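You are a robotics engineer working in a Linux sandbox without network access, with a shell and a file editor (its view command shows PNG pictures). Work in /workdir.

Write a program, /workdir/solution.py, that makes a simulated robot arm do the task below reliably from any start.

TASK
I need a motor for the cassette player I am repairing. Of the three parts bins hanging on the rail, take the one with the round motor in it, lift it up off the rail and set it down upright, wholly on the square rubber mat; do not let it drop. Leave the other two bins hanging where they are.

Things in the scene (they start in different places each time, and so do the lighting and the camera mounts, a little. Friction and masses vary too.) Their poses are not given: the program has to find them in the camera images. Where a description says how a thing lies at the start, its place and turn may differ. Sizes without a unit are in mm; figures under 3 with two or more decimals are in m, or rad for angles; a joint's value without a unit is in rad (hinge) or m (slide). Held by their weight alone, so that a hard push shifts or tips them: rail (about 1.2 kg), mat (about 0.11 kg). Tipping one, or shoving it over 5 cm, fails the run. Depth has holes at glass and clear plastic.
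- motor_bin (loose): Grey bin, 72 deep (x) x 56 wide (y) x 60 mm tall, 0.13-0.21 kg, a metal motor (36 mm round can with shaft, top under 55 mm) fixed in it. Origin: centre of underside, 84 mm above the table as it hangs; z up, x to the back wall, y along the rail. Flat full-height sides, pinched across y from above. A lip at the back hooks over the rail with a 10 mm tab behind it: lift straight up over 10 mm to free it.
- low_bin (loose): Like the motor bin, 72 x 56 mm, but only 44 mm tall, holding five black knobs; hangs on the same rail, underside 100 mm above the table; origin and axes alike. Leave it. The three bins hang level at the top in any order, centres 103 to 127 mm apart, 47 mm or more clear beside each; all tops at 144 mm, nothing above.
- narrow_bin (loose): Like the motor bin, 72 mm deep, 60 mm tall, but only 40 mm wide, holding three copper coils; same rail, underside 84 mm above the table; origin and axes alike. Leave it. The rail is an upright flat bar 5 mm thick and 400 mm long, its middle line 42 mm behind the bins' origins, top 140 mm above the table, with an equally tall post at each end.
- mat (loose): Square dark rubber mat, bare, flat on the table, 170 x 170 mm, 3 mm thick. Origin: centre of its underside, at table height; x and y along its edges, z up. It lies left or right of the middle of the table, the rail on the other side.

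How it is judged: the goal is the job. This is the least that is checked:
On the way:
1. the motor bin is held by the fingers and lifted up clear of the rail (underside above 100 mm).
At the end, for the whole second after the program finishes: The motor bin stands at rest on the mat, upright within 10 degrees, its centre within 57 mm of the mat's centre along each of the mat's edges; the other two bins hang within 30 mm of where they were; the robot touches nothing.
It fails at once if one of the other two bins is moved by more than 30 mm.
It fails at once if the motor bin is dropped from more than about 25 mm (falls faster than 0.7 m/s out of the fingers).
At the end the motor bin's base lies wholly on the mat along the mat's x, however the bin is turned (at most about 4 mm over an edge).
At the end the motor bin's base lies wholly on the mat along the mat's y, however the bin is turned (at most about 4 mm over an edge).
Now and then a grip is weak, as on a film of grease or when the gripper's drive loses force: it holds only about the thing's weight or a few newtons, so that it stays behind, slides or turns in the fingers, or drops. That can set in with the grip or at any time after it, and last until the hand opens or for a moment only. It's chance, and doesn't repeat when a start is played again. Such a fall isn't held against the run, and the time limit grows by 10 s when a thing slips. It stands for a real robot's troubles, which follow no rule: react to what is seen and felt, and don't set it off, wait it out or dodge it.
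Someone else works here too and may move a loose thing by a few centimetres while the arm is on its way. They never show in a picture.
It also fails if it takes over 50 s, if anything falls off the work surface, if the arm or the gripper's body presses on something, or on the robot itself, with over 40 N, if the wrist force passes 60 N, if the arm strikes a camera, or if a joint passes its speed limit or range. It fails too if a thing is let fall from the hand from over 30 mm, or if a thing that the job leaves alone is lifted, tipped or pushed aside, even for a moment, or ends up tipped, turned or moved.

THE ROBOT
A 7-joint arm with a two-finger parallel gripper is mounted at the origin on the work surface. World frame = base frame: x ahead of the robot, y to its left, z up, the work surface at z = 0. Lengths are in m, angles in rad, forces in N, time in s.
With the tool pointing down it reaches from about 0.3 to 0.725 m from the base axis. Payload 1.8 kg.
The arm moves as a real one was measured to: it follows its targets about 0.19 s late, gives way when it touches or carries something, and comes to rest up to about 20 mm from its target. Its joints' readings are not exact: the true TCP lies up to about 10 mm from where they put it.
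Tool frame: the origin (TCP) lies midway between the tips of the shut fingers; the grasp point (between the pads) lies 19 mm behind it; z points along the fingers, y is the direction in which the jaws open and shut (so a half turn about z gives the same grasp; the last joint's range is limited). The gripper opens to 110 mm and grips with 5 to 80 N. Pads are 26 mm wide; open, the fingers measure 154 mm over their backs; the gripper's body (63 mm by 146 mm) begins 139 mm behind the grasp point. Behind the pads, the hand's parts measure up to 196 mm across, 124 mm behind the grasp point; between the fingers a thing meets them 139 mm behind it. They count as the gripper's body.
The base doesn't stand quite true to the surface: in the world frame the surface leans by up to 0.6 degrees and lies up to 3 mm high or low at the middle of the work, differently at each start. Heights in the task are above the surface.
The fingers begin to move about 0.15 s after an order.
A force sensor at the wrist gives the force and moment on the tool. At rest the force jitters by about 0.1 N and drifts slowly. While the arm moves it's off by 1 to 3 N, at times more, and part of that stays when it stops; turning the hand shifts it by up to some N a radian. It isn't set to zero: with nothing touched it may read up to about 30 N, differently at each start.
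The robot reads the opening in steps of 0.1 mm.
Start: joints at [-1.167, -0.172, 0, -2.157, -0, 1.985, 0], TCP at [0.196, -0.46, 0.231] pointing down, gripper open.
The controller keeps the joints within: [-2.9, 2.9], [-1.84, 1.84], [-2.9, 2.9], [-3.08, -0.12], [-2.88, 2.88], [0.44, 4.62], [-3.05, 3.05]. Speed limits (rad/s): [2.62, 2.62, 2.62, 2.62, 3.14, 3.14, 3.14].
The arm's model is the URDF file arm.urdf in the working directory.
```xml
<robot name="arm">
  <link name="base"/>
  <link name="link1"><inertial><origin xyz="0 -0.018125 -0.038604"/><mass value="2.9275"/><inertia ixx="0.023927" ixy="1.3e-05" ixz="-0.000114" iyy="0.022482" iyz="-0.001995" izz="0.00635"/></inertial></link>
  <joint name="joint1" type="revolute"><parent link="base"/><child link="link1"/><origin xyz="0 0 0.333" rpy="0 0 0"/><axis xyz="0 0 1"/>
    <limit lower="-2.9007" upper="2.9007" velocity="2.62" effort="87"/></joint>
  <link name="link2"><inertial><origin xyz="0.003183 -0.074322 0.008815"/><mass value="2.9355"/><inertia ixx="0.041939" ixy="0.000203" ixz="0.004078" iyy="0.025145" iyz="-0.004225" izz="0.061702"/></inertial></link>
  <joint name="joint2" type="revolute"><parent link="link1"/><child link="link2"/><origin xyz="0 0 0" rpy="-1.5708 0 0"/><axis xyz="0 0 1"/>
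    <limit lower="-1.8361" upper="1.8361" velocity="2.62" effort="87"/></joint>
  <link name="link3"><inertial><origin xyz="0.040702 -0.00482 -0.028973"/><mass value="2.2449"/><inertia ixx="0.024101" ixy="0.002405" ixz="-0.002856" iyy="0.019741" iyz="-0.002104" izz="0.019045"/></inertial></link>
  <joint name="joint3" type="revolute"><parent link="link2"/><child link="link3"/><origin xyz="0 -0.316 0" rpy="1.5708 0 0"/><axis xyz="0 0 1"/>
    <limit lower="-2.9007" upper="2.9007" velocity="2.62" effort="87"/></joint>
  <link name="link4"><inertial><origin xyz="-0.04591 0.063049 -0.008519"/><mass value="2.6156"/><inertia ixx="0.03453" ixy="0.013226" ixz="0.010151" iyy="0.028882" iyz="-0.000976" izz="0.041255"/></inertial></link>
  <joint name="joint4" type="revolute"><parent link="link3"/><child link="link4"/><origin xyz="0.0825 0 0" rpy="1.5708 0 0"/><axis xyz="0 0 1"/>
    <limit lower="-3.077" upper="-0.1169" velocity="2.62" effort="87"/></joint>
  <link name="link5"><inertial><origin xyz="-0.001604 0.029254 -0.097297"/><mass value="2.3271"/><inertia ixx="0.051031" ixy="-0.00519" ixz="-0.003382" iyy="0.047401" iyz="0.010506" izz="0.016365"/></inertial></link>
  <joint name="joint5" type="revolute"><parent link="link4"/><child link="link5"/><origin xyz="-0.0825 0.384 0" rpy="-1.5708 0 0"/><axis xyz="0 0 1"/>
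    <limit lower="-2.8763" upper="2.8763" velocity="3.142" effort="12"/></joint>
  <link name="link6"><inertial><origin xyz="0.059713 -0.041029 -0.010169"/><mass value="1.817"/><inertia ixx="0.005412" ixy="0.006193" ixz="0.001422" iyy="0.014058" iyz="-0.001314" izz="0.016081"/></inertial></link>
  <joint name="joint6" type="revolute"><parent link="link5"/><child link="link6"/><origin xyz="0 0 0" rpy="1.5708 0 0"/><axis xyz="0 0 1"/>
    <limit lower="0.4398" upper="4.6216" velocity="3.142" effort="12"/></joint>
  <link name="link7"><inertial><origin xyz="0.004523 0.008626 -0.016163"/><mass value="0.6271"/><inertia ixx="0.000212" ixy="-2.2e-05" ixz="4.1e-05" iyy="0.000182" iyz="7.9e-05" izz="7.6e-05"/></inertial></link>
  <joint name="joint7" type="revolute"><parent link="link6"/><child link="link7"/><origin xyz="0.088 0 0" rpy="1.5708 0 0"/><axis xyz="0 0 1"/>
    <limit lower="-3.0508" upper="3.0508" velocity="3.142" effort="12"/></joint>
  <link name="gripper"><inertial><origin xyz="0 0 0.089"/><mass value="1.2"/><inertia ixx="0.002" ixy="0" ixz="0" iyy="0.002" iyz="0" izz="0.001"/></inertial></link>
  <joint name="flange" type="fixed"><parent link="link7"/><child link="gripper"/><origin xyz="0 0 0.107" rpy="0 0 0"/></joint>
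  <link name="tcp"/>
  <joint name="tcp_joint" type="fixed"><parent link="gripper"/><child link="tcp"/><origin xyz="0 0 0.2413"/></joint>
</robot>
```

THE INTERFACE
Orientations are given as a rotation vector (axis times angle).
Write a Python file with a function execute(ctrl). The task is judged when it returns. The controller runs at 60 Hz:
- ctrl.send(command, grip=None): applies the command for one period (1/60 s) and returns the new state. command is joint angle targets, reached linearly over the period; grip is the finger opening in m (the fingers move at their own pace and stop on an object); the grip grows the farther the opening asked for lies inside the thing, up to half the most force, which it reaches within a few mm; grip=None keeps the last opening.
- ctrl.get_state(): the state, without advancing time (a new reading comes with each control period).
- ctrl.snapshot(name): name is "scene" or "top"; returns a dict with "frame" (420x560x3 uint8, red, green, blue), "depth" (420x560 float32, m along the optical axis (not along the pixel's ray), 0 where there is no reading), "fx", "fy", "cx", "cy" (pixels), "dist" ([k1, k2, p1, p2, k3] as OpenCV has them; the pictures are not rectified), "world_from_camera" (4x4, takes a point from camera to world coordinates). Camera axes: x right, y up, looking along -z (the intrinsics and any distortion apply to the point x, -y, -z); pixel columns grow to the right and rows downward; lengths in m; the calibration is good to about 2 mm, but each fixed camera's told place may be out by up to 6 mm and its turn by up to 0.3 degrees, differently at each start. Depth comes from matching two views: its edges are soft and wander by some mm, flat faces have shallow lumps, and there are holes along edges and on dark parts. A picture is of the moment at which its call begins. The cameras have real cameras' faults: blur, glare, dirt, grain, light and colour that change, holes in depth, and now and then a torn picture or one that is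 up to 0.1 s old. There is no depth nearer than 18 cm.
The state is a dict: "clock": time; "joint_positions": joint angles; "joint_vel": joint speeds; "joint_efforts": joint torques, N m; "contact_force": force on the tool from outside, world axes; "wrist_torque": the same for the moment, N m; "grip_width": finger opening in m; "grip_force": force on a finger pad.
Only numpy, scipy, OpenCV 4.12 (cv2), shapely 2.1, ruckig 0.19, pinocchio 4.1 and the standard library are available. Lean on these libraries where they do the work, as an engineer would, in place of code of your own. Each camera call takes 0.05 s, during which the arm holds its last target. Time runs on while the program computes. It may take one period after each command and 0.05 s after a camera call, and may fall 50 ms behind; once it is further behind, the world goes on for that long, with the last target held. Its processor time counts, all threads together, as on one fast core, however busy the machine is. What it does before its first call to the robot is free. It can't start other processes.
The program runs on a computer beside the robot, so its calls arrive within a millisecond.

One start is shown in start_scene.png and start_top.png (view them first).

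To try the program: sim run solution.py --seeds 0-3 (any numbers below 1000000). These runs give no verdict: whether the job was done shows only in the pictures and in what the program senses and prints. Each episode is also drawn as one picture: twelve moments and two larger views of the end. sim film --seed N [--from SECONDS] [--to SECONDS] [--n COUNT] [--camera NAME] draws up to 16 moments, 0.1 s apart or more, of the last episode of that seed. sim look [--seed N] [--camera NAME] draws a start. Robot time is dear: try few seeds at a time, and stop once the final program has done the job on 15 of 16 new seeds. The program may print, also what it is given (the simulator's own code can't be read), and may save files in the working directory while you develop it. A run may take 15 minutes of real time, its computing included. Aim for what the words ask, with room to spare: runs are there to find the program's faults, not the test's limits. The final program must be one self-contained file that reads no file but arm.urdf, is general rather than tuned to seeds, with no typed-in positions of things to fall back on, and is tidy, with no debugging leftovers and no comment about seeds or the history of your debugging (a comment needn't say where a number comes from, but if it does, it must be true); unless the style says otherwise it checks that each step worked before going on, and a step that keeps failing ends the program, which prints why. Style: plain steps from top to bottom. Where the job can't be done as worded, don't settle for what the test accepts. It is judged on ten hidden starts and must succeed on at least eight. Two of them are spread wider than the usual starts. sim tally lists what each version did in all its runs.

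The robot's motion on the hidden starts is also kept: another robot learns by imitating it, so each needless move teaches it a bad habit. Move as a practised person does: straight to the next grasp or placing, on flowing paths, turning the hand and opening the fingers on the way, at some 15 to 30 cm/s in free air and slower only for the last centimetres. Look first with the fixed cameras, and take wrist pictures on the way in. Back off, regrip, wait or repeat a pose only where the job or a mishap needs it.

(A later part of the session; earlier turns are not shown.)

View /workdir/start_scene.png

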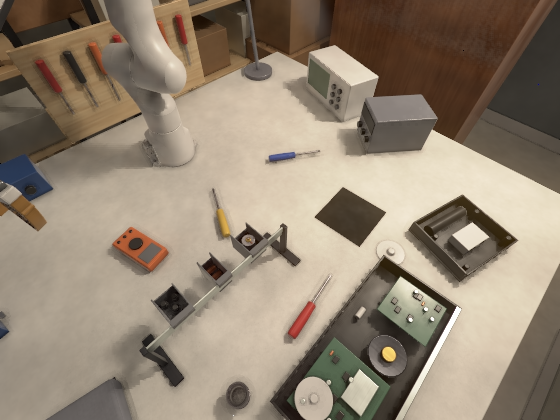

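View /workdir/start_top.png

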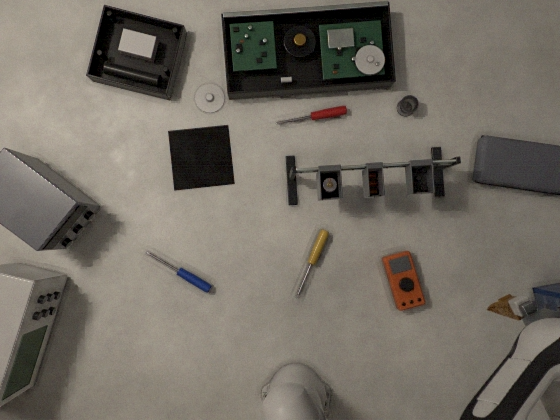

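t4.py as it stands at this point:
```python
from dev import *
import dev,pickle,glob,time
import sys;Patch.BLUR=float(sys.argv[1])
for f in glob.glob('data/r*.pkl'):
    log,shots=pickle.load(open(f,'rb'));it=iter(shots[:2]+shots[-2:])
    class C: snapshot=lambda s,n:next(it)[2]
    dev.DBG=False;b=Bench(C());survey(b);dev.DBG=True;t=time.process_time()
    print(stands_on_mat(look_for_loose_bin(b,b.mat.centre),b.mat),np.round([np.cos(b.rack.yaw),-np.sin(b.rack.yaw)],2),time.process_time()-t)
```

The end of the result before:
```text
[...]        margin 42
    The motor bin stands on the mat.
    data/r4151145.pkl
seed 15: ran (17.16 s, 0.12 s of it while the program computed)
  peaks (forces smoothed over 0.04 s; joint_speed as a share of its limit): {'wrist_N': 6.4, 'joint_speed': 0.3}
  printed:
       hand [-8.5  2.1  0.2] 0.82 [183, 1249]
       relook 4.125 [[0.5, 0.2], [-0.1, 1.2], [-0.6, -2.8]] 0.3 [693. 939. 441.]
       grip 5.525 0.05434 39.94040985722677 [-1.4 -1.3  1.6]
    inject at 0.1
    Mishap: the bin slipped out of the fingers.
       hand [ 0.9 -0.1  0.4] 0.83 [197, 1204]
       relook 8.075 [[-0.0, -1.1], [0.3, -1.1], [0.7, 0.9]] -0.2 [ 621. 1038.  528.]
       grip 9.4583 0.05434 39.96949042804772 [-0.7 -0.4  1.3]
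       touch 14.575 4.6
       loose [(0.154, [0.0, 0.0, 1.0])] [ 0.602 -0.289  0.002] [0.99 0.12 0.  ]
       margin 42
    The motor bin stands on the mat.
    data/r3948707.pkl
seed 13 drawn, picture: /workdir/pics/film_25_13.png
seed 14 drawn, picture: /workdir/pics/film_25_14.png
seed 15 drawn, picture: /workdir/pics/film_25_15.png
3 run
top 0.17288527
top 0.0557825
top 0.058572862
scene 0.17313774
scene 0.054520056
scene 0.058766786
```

```bash
cd /workdir; cat > build.sh <<'E'
cat part1.py part2.py part3.py | grep -v DBG | python3 -c "
import sys,re;print(re.sub(r'\n{4,}','\n\n\n',sys.stdin.read()).rstrip())" > solution.py
cat part1.py part2.py part3.py tail.py > dev.py
E
sh build.sh; wc -l solution.py; awk 'length>120' solution.py
cat > t5.py <<'E'
from solution import *
import pickle,glob
for f in glob.glob('data/r*.pkl'):
    log,shots=pickle.load(open(f,'rb'));it=iter(shots[:2]*2+shots[-2:])
    class C: snapshot=lambda s,n:next(it)[2]
    b=Bench(C());survey(b);A=b.look();B=b.look();o=[]
    for i in range(3):
        if i==b.motor:continue
        x,y=np.meshgrid(*[np.arange(-.045,.0451,.0005)]*2);g=np.dstack([x+b.rack.bins[i][0]+.01,y+b.rack.bins[i][1],x*0+.135]);r=[]
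        for a,c in zip(A,B):
            _,s,_,at=cv2.minMaxLoc(cv2.matchTemplate(c.sample(c.grey(),g),a.sample(a.grey(),g)[20:-20,20:-20],cv2.TM_CCOEFF_NORMED));r.append((round(s,2),(at[0]-20)/2,(at[1]-20)/2))
        o.append(max(r))
    print(f,o)
E
python3 t5.py; sed -n 1,260p solution.py; sim run solution.py --seeds 100-107
```

```text
871 solution.py
data/r4151145.pkl [(0.98, 0.0, 0.0), (0.98, 0.5, 0.0)]
data/r3989165.pkl [(1.0, 0.0, 0.0), (1.0, 0.0, 0.0)]
data/r4073993.pkl [(1.0, 0.0, 0.0), (0.99, 0.0, 0.0)]
data/r3948707.pkl [(1.0, 0.0, 0.0), (1.0, 0.0, 0.0)]
data/r3807296.pkl [(1.0, 0.0, 0.0), (1.0, 0.0, 0.0)]
data/r3999789.pkl [(0.97, 0.0, 0.5), (0.97, 0.0, 0.0)]
data/r3980730.pkl [(0.96, 0.0, -1.0), (0.99, 0.0, 0.0)]
data/r3917812.pkl [(0.99, 0.5, 0.5), (0.98, 0.5, 0.0)]
data/r4011469.pkl [(1.0, 0.0, 0.0), (1.0, 0.0, 0.0)]
data/r4356232.pkl [(1.0, 0.0, 0.0), (0.99, 0.0, 0.0)]
data/r4312331.pkl [(0.99, 0.0, 0.0), (0.96, -0.5, 0.0)]
data/r4017625.pkl [(1.0, 0.0, 0.0), (0.99, 0.0, 0.5)]
data/r3998632.pkl [(0.97, 0.0, 0.0), (0.95, 0.5, 0.0)]
data/r4259453.pkl [(0.99, 0.0, 0.0), (0.99, 0.0, 0.0)]
data/r4350154.pkl [(0.95, 0.0, 0.0), (0.98, 0.0, 0.0)]
"""Take the bin with the motor off the rail and stand it on the rubber mat.

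Things are located in the bench frame: the world frame with heights counted from the surface.
A hand pose is (x, y, z, yaw, pitch) of the TCP; pitch turns the hand about its jaw axis.
"""
from collections import deque, namedtuple
from functools import lru_cache
from itertools import product

import cv2
import numpy as np
import pinocchio as pin
from scipy.ndimage import gaussian_filter1d
from scipy.optimize import minimize
from scipy.spatial import cKDTree
from shapely import LineString, Point

cv2.setNumThreads(1)

DT = 1 / 60
CAMERAS = ("top", "scene")

BIN_DEPTH, BIN_WIDTH, BIN_HEIGHT = 0.072, 0.056, 0.060
NARROW_WIDTH = 0.040
RACK_TOP = 0.144            # top of the hanging bins
RAIL_BEHIND = 0.042         # from a bin's origin to the rail's middle line
RAIL_LENGTH = 0.400
MAT_SIZE, MAT_THICKNESS = 0.170, 0.003

# A finger is a wedge: distances from its tip, and its thickness there.
FINGER_PROFILE = ([0, 0.02, 0.04, 0.06, 0.08, 0.12], [0.003, 0.013, 0.022, 0.029, 0.035, 0.038])

GRASP_DEPTH = 0.038         # finger tips below the bin's top
CARRY_HEIGHT = 0.220        # of the TCP: clears the other bins even if the bin slides to the tips
HOVER_HEIGHT = RACK_TOP + 0.040
SQUEEZE = 0.016             # how far inside the bin's width the fingers are sent
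TRAVEL_SPEED, TURN_SPEED = 0.26, 1.0
FIRM_GRIP, TOUCH_FORCE, BUMP_FORCE, SNAG_FORCE = 20.0, 3.0, 7.0, 10.0
ATTEMPTS = 5

Rack = namedtuple("Rack", "centre yaw bins widths support")
Mat = namedtuple("Mat", "centre yaw")
LooseBin = namedtuple("LooseBin", "origin rotation misfit")


class Failure(Exception):
    """A step that cannot be made to work."""


class Mishap(Exception):
    """Something went wrong that another attempt may put right."""


def turn2(angle):
    return np.array([[np.cos(angle), -np.sin(angle)], [np.sin(angle), np.cos(angle)]])


def turn3(axis, angle):
    return pin.exp3(angle * np.eye(3)["xyz".index(axis)])


def wrap(angle):
    return (angle + np.pi) % (2 * np.pi) - np.pi


# ---------------------------------------------------------------- cameras

@lru_cache(None)
def pixel_rays(fx, fy, cx, cy, dist, shape):
    matrix = np.array([[fx, 0, cx], [0, fy, cy], [0, 0, 1]])
    pixels = np.dstack(np.meshgrid(np.arange(shape[1]), np.arange(shape[0]))).astype(np.float32)
    flat = cv2.undistortPoints(pixels.reshape(-1, 1, 2), matrix, np.array(dist)).reshape(*shape, 2)
    return np.dstack([flat[..., 0], -flat[..., 1], -np.ones(shape, np.float32)])


class View:
    """One picture, with its depth as points; `correction` maps the camera's world to the bench."""

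    def __init__(self, shot, correction):
        self.shot = shot
        self.pose = correction @ shot["world_from_camera"]
        self.eye = self.pose[:3, 3]
        depth = shot["depth"]
        self.rays = pixel_rays(shot["fx"], shot["fy"], shot["cx"], shot["cy"], tuple(shot["dist"]), depth.shape)
        self.cloud = cv2.transform(self.rays * depth[..., None], self.pose[:3])
        self.height = np.where(depth > 0, self.cloud[..., 2], 0)
        self.points = self.cloud[(self.height > 0.012) & (self.cloud[..., 0] > 0.12)]

    def pixels(self, points):
        """Columns and rows at which a grid of bench points appears."""
        shot = self.shot
        local = cv2.transform(points.astype(np.float32), np.linalg.inv(self.pose)[:3])
        x, y = -local[..., 0] / local[..., 2], local[..., 1] / local[..., 2]
        r2 = x * x + y * y
        scale = 1 + r2 * (shot["dist"][0] + shot["dist"][1] * r2)
        return np.float32(shot["fx"] * x * scale + shot["cx"]), np.float32(shot["fy"] * y * scale + shot["cy"])

    def sample(self, image, points, outside=0):
        return cv2.remap(image, *self.pixels(points), cv2.INTER_LINEAR, borderValue=outside)

    def grey(self):
        return cv2.cvtColor(self.shot["frame"], cv2.COLOR_RGB2GRAY).astype(np.float32)


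def levelling(shot):
    """The correction that puts the surface, as this camera sees it, at height zero."""
    p = View(shot, np.eye(4)).cloud[::4, ::4].reshape(-1, 3)
    p = p[(abs(p[:, 2]) < 0.025) & (p[:, 0] > 0.2) & (np.hypot(p[:, 0], p[:, 1]) < 0.85)]
    for tolerance in (0.010, 0.006, 0.005, 0.005):
        basis = np.c_[p[:, :2], np.ones(len(p))]
        plane = np.linalg.lstsq(basis, p[:, 2], rcond=None)[0]
        p = p[abs(p[:, 2] - basis @ plane) < tolerance]
    correction = np.eye(4)
    correction[2, [0, 1, 3]] = -plane
    return correction


# ---------------------------------------------------------------- the rail and its bins

def rack_points(views):
    p = np.vstack([view.points for view in views])
    p = p[(p[:, 2] > RACK_TOP - 0.046) & (p[:, 2] < RACK_TOP + 0.003)]
    return p[np.hypot(p[:, 0], p[:, 1]) < 0.95]


def search_rail(points, yaws):
    """Rough centre and yaw of a long bar with nothing behind it and a broken row in front."""
    cell = 0.005
    length = (round(RAIL_LENGTH / cell) + 1, 1)
    candidates = []
    for yaw in yaws:
        index = np.round(points[:, :2] @ turn2(yaw) / cell).astype(int)
        corner = index.min(0) - 20
        index -= corner
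        grid = np.zeros(index.max(0) + 20, np.float32)
        grid[index[:, 0], index[:, 1]] = 1
        line = cv2.blur(grid, length)
        bar = cv2.blur(cv2.dilate(grid, np.ones((3, 1))), length)
        band = cv2.blur(line, (1, 9))
        score = bar + 0.3 * line - 2 * np.roll(band, -8, 0) - 2 * abs(np.roll(band, 8, 0) - 0.42)
        best = np.unravel_index(score.argmax(), score.shape)
        candidates.append((score[best], turn2(yaw) @ (best + corner) * cell, yaw))
    return max(candidates, key=lambda c: c[0])[1:]


def fit_rack(points, centre, yaw, widths=None):
    """Fit the rail's line, then the three bins along it. None if they are not all seen."""
    for spread in (0.008, 0.006, 0.004, 0.004, 0.004):
        x, y = ((points[:, :2] - centre) @ turn2(yaw)).T
        on_bar = (abs(x) < 0.02) & (abs(y) < RAIL_LENGTH / 2 + 0.02) & (points[:, 2] > RACK_TOP - 0.03)
        if on_bar.sum() < 60:
            return None
        x, y = x[on_bar], y[on_bar]
        slope, shift = np.polyfit(y, x, 1, w=np.exp(-0.25 * (x / spread) ** 2))
        centre, yaw = centre + turn2(yaw) @ [shift, 0], yaw - np.arctan(slope)

    x, y = ((points[:, :2] - centre) @ turn2(yaw)).T
    reach = 230
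    counts = np.histogram(1000 * y[abs(x + RAIL_BEHIND + 0.003) < 0.027], np.arange(-reach, reach + 2) - 0.5)[0]
    counts = gaussian_filter1d(counts.astype(float), 1.2)
    away = abs(np.arange(-45, 46)) / 1000
    score = {}
    for width in (BIN_WIDTH, NARROW_WIDTH):
        # Points fill the bin, crowd on its side walls and are absent beside it.
        out = away - width / 2
        walls = np.exp(-0.5 * ((out + 0.0015) / 0.0025) ** 2)
        score[width] = np.convolve(counts, 2 * walls + (out < -0.0005) - (abs(out - 0.009) < 0.0055), "same")
    left, spans = score[BIN_WIDTH].copy(), []
    for _ in range(3):
        at = left.argmax()
        spans.append(np.arange(max(at - 15, 0), min(at + 16, len(left))))
        left[max(at - 55, 0):at + 56] = 0
    spans.sort(key=min)
    if widths is None:
        narrowness = [score[NARROW_WIDTH][s].max() / (score[BIN_WIDTH][s].max() + 1) for s in spans]
        widths = np.where(np.arange(3) == np.argmax(narrowness), NARROW_WIDTH, BIN_WIDTH)
    support = np.array([score[w][s].max() for w, s in zip(widths, spans)])
    if support.min() < 50:
        return None
    along = [(s[score[w][s].argmax()] - reach) / 1000 for w, s in zip(widths, spans)]
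    bins = centre + np.c_[np.full(3, -RAIL_BEHIND), along] @ turn2(yaw).T
    return Rack(centre, yaw, bins, widths, support)


def refind_rack(views, rack):
    """The same rack, which may have been moved a little. None if it is not seen with its three bins."""
    points = rack_points(views)
    points = points[np.linalg.norm(points[:, :2] - rack.centre, axis=1) < 0.3]
    if len(points) < 200:
        return None
    again = fit_rack(points, *search_rail(points, rack.yaw + np.radians(np.arange(-15, 16, 3))), rack.widths)
    return again if again and np.linalg.norm(again.bins - rack.bins, axis=1).max() < 0.07 else None


def which_motor(views, rack):
    """Index of the wide bin whose middle is a high, bright disc. None if no bin stands out."""
    top, points = views[0], rack_points(views)
    x, y = np.meshgrid(*[np.arange(-0.024, 0.025, 0.002)] * 2)
    radius = np.hypot(x, y)
    scores = []
    for centre, width in zip(rack.bins, rack.widths):
        grid = np.dstack([x + centre[0], y + centre[1], np.full_like(x, RACK_TOP - 0.012)])
        light = np.log(top.sample(top.grey(), grid) + 10)
        contrast = np.median(light[radius < 0.014]) - np.percentile(light[abs(radius - 0.022) < 0.003], 30)
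        heights = points[np.linalg.norm(points[:, :2] - centre, axis=1) < 0.013, 2]
        rise = np.median(heights) - (RACK_TOP - 0.020) if len(heights) > 10 else 0
        scores.append(np.clip(contrast / 0.4, 0, 2) + np.clip(rise / 0.006, -1.5, 1.5) + (width == BIN_WIDTH))
    second, first = np.argsort(scores)[1:]
    return first if scores[first] - scores[second] > 0.8 else None


# ---------------------------------------------------------------- the mat

def find_mat(views, around, reach):
    """The flat dark square within `reach` of a point. Hidden parts count neither way."""
    cell = 0.0046
    half = round(reach / cell)
    steps = np.arange(-half, half + 1) * cell
    x, y = np.meshgrid(around[0] + steps, around[1] + steps)
    grid = np.dstack([x, y, np.full_like(x, MAT_THICKNESS)])
    votes, voters = np.zeros(x.shape), np.zeros(x.shape)
    for view in views:
        covered = cv2.dilate(np.uint8(cv2.blur(abs(view.height), (3, 3)) > 0.014), np.ones((5, 5)))
        flat = view.sample(covered, grid, outside=1) == 0
        if flat.mean() > 0.2:
            grey = view.sample(view.grey(), grid)
            votes += flat * np.clip((0.55 - grey / np.percentile(grey[flat], 75)) / 0.2, -1, 1)
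            voters += flat
    dark = np.float32(votes / np.maximum(voters, 1))

    inner = round(MAT_SIZE / cell)
    outer = inner + 8
    candidates = []
    for degrees in range(-45, 45, 4):
        warp = cv2.getRotationMatrix2D((half, half), degrees, 1)
        turned = cv2.warpAffine(dark, warp, dark.shape)
        inside, whole = (cv2.boxFilter(turned, -1, (n, n), normalize=False) for n in (inner, outer))
        _, score, _, at = cv2.minMaxLoc(inside / inner ** 2 - 0.5 * (whole - inside) / (outer ** 2 - inner ** 2))
        centre = around + (cv2.invertAffineTransform(warp) @ [*at, 1] - half) * cell
        candidates.append((score, Mat(centre, np.radians(degrees))))
    score, mat = max(candidates, key=lambda c: c[0])
    return mat if score > 0.7 else None


# ---------------------------------------------------------------- fitting shapes to depth

def box_surface(low, high, step=0.0025):
    """Rows of (point, outward normal) on a box."""
    ticks = [np.linspace(a, b, max(2, round((b - a) / step) + 1)) for a, b in zip(low, high)]
    faces = []
    for axis in range(3):
        for sign, level in ((-1, low[axis]), (1, high[axis])):
            p = np.stack(np.meshgrid(*ticks[:axis], [level], *ticks[axis + 1:]), -1).reshape(-1, 3)
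            faces.append(np.c_[p, np.tile(sign * np.eye(3)[axis], (len(p), 1))])
    return np.vstack(faces)


def hand_surface(opening):
    """The fingers and the lower part of the gripper's body, in the tool frame."""
    finger = box_surface([-0.013, 0, -0.12], [0.013, 0.03, 0])
seed 100: ran (12.09 s, 0.12 s of it while the program computed)
  peaks (forces smoothed over 0.04 s; joint_speed as a share of its limit): {'wrist_N': 6.72, 'joint_speed': 0.26}
  printed:
    The motor bin stands on the mat.
seed 101: ran (11.0 s, 0.13 s of it while the program computed)
  peaks (forces smoothed over 0.04 s; joint_speed as a share of its limit): {'wrist_N': 7.84, 'joint_speed': 0.21}
  printed:
    The motor bin stands on the mat.
seed 102: ran (13.38 s, 0.12 s of it while the program computed)
  peaks (forces smoothed over 0.04 s; joint_speed as a share of its limit): {'wrist_N': 3.97, 'joint_speed': 0.34}; upsets: ['mat was moved 26 mm at 8.7 s']
  printed:
    The motor bin stands on the mat.
seed 103: ran (11.35 s, 0.13 s of it while the program computed)
  peaks (forces smoothed over 0.04 s; joint_speed as a share of its limit): {'wrist_N': 9.95, 'joint_speed': 0.2}; upsets: ['mat was moved 18 mm at 6.6 s']
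  printed:
    The motor bin stands on the mat.
seed 104: ran (11.22 s, 0.11 s of it while the program computed)
  peaks (forces smoothed over 0.04 s; joint_speed as a share of its limit): {'wrist_N': 8.57, 'joint_speed': 0.24}
  printed:
    The motor bin stands on the mat.
seed 105: ran (14.8 s, 0.1 s of it while the program computed)
  peaks (forces smoothed over 0.04 s; joint_speed as a share of its limit): {'wrist_N': 7.11, 'joint_speed': 0.24}; upsets: ['mat was moved 29 mm at 10.5 s']
  printed:
    Mishap: the bin slipped out of the fingers.
    The motor bin stands on the mat.
seed 106: ran (10.57 s, 0.09 s of it while the program computed)
  peaks (forces smoothed over 0.04 s; joint_speed as a share of its limit): {'wrist_N': 7.92, 'joint_speed': 0.25}
  printed:
    The motor bin stands on the mat.
seed 107: ran (10.82 s, 0.12 s of it while the program computed)
  peaks (forces smoothed over 0.04 s; joint_speed as a share of its limit): {'wrist_N': 7.07, 'joint_speed': 0.24}
  printed:
    The motor bin stands on the mat.
seed 100 drawn, picture: /workdir/pics/film_33_100.png
seed 101 drawn, picture: /workdir/pics/film_33_101.png
seed 102 drawn, picture: /workdir/pics/film_33_102.png
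seed 103 drawn, picture: /workdir/pics/film_33_103.png
seed 104 drawn, picture: /workdir/pics/film_33_104.png
seed 105 drawn, picture: /workdir/pics/film_33_105.png
seed 106 drawn, picture: /workdir/pics/film_33_106.png
seed 107 drawn, picture: /workdir/pics/film_33_107.png
8 run
```

```bash
cd /workdir; cat > ends.py <<'E'
import cv2,sys,glob,numpy as np
im=[cv2.resize(cv2.imread(f)[675:],None,fx=.8,fy=.8,interpolation=cv2.INTER_AREA) for s in range(int(sys.argv[1]),int(sys.argv[1])+8) for f in sorted(glob.glob(f'pics/film_*_{s}.png'))[:1]]
cv2.imwrite('a.png',np.vstack([np.hstack(im[i:i+2]) for i in range(0,8,2)]))
E
python3 ends.py 100; sim film --seed 105 --from 3 --to 7.5 --n 16 | tee f.log; cp $(grep -o '/workdir/[^ ]*png' f.log | head -1) b.png
```

View /workdir/a.png

View /workdir/b.png

```text
picture: /workdir/pics/part_0_105.png
```

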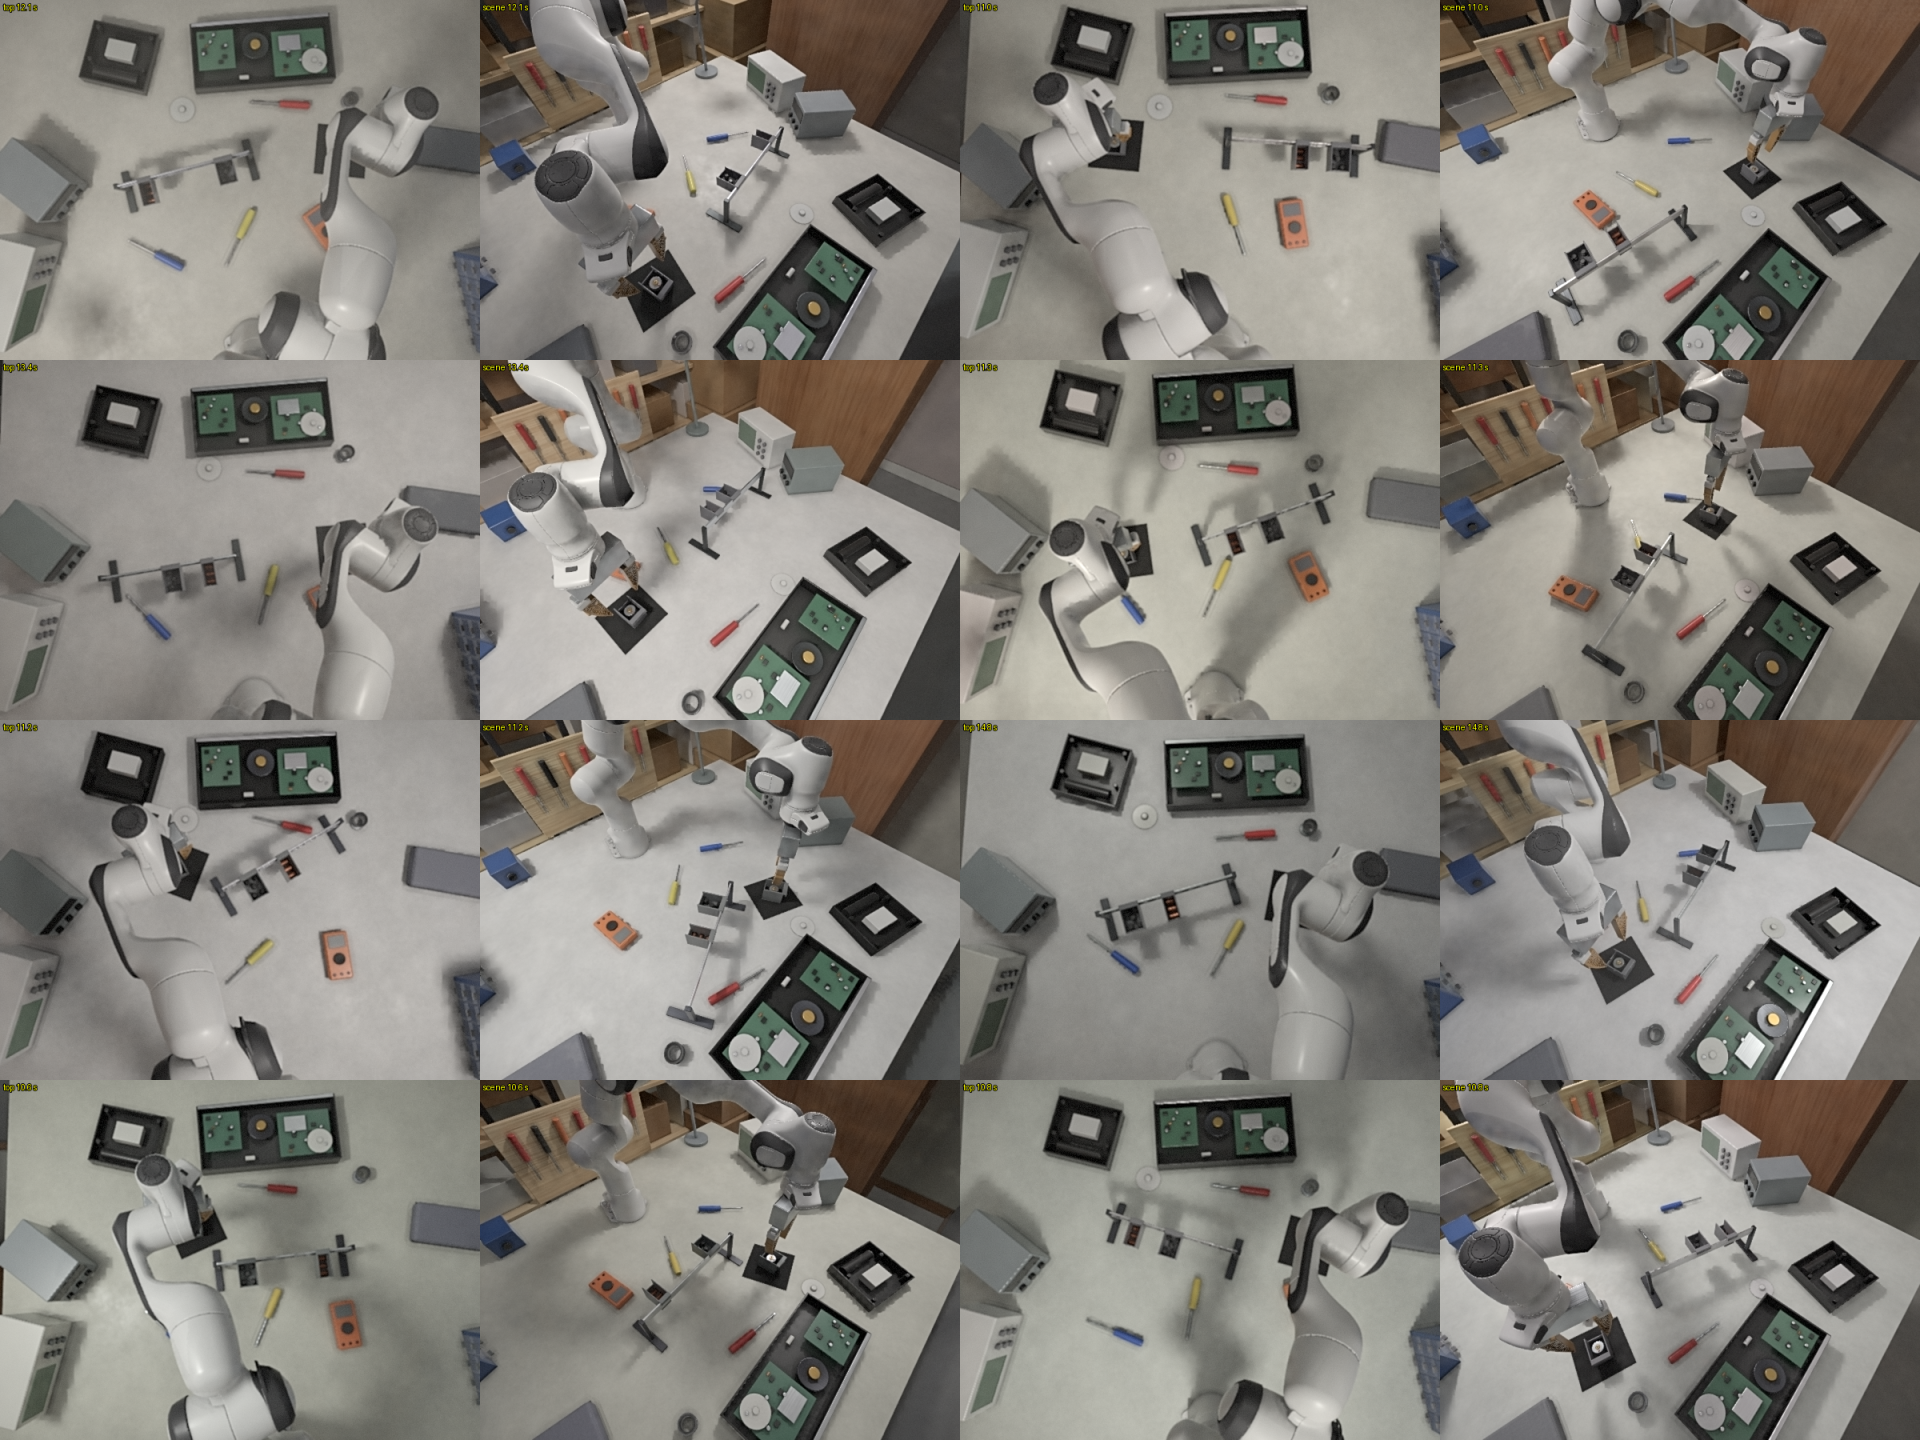

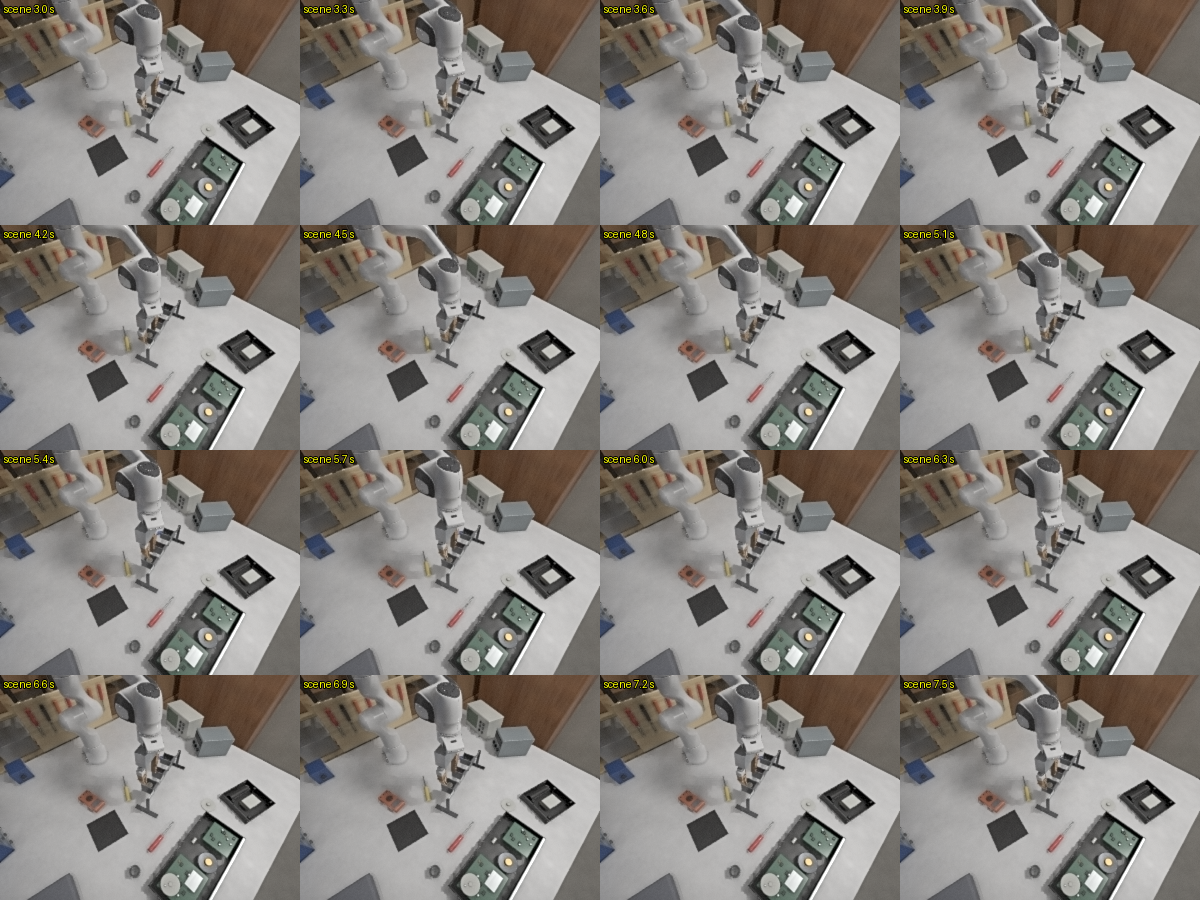

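```bash
cd /workdir; sim run solution.py --seeds 108-115 | grep -v -e drawn -e printed; sim run solution.py --seeds 105 | grep -v drawn; python3 ends.py 108
```

View /workdir/a.png

```text
seed 108: ran (12.97 s, 0.13 s of it while the program computed)
  peaks (forces smoothed over 0.04 s; joint_speed as a share of its limit): {'wrist_N': 5.77, 'joint_speed': 0.29}; upsets: ['mat was moved 27 mm at 1.6 s']
    The motor bin stands on the mat.
seed 109: ran (11.12 s, 0.14 s of it while the program computed)
  peaks (forces smoothed over 0.04 s; joint_speed as a share of its limit): {'wrist_N': 4.42, 'joint_speed': 0.2}
    The motor bin stands on the mat.
seed 110: ran (13.16 s, 0.12 s of it while the program computed)
  peaks (forces smoothed over 0.04 s; joint_speed as a share of its limit): {'wrist_N': 8.89, 'joint_speed': 0.3}
    The motor bin stands on the mat.
seed 111: ran (11.24 s, 0.14 s of it while the program computed)
  peaks (forces smoothed over 0.04 s; joint_speed as a share of its limit): {'wrist_N': 8.47, 'joint_speed': 0.2}
    The motor bin stands on the mat.
seed 112: ran (10.68 s, 0.1 s of it while the program computed)
  peaks (forces smoothed over 0.04 s; joint_speed as a share of its limit): {'wrist_N': 8.07, 'joint_speed': 0.22}
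    The motor bin stands on the mat.
seed 113: ran (11.1 s, 0.1 s of it while the program computed)
  peaks (forces smoothed over 0.04 s; joint_speed as a share of its limit): {'wrist_N': 7.7, 'joint_speed': 0.24}
    The motor bin stands on the mat.
seed 114: ran (11.67 s, 0.11 s of it while the program computed)
  peaks (forces smoothed over 0.04 s; joint_speed as a share of its limit): {'wrist_N': 5.82, 'joint_speed': 0.26}
    The motor bin stands on the mat.
seed 115: ran (11.03 s, 0.13 s of it while the program computed)
  peaks (forces smoothed over 0.04 s; joint_speed as a share of its limit): {'wrist_N': 8.39, 'joint_speed': 0.2}
    The motor bin stands on the mat.
8 run
seed 105: ran (11.02 s, 0.1 s of it while the program computed)
  peaks (forces smoothed over 0.04 s; joint_speed as a share of its limit): {'wrist_N': 6.85, 'joint_speed': 0.24}; upsets: ['mat was moved 29 mm at 6.7 s']
  printed:
    The motor bin stands on the mat.
1 run
```

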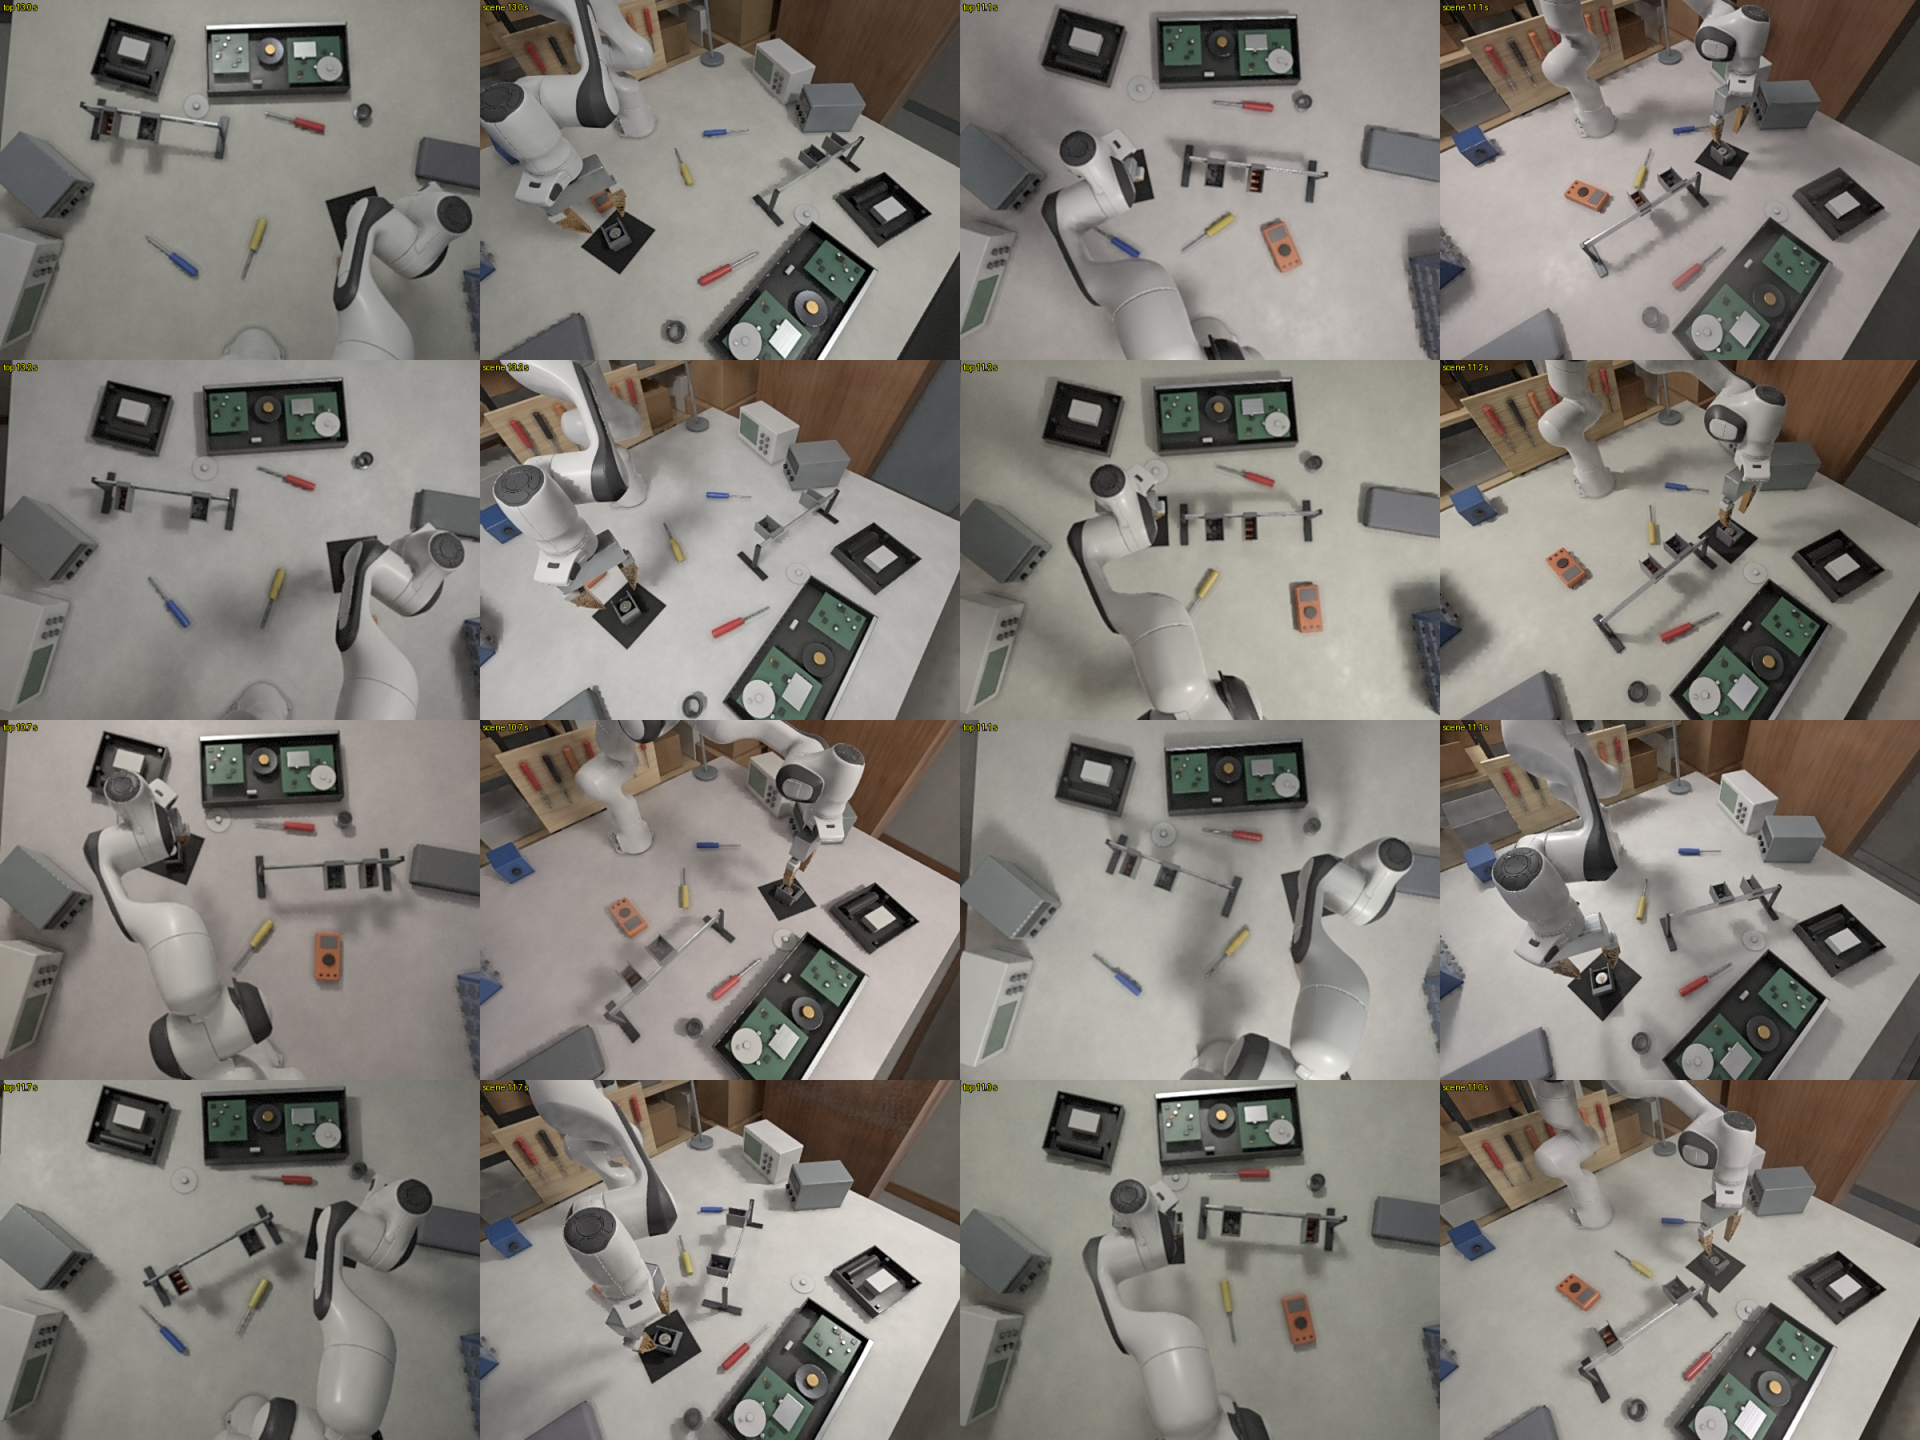

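```bash
cd /workdir; grep -n -i -E 'DBG|seed|pickle|open\(' solution.py; python3 -m py_compile solution.py && tail -36 solution.py; sim tally | tail -20; mkdir -p dev; for f in *.py *.log build.sh a.png b.png top.png scene.png data; do [ "$f" != solution.py ] && mv "$f" dev/; done; ls
```

```text
    carry(arm, arm.move(0.18, z=CARRY_HEIGHT) - 0.3)
    return placing


# ---------------------------------------------------------------- the job

def move_motor_bin(arm, bench):
    survey(bench)
    fallen = None
    for _ in range(ATTEMPTS):
        try:
            placing = take_from_bench(arm, bench, fallen) if fallen else take_from_rail(arm, bench)
            carry_to_mat(arm, bench, placing)
            set_down(arm, placing)
            check_on_mat(bench, None if fallen else placing[3])
            return
        except Mishap as mishap:
            print(f"Mishap: {mishap}.")
        where = arm.tcp()[0][:2]
        back_off(arm)
        if not fallen and still_on_rail(bench):
            continue
        clear_the_view(arm, where)
        if fallen or not still_on_rail(bench):
            fallen = locate_fallen_bin(bench, where)
            if stands_on_mat(fallen, bench.mat):
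                return
    raise Failure(f"the bin is not on the mat after {ATTEMPTS} attempts")


def execute(ctrl):
    try:
        move_motor_bin(Arm(ctrl), Bench(ctrl))
        print("The motor bin stands on the mat.")
    except Failure as failure:
        print(f"Stopped: {failure}.")
version 1, grab.py: 8 runs, on seeds 0-7; peak wrist force 0 N, highest fall 0 mm, largest shift of a thing to be left alone 0 mm
version 2, hover.py: 2 runs, on seeds 6-7; peak wrist force 1 N, highest fall 0 mm, largest shift of a thing to be left alone 0 mm
version 3, dev.py: 3 runs, on seeds 0-2; peak wrist force 17 N, highest fall 0 mm, largest shift of a thing to be left alone 0 mm
version 4, dev.py: 6 runs, on seeds 3-8; peak wrist force 11 N, highest fall 0 mm, largest shift of a thing to be left alone 0 mm
version 5, drop.py: 3 runs, on seeds 10-12; peak wrist force 9 N, highest fall 132 mm, largest shift of a thing to be left alone 1 mm
version 6, drop.py: 3 runs, on seeds 13-15; peak wrist force 7 N, highest fall 0 mm, largest shift of a thing to be left alone 0 mm
version 7, solution.py as it stands: 17 runs, on seeds 100-115; peak wrist force 10 N, highest fall 0 mm, largest shift of a thing to be left alone 0 mm
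__pycache__
arm.urdf
dev
pics
solution.py
start_scene.png
start_top.png
```

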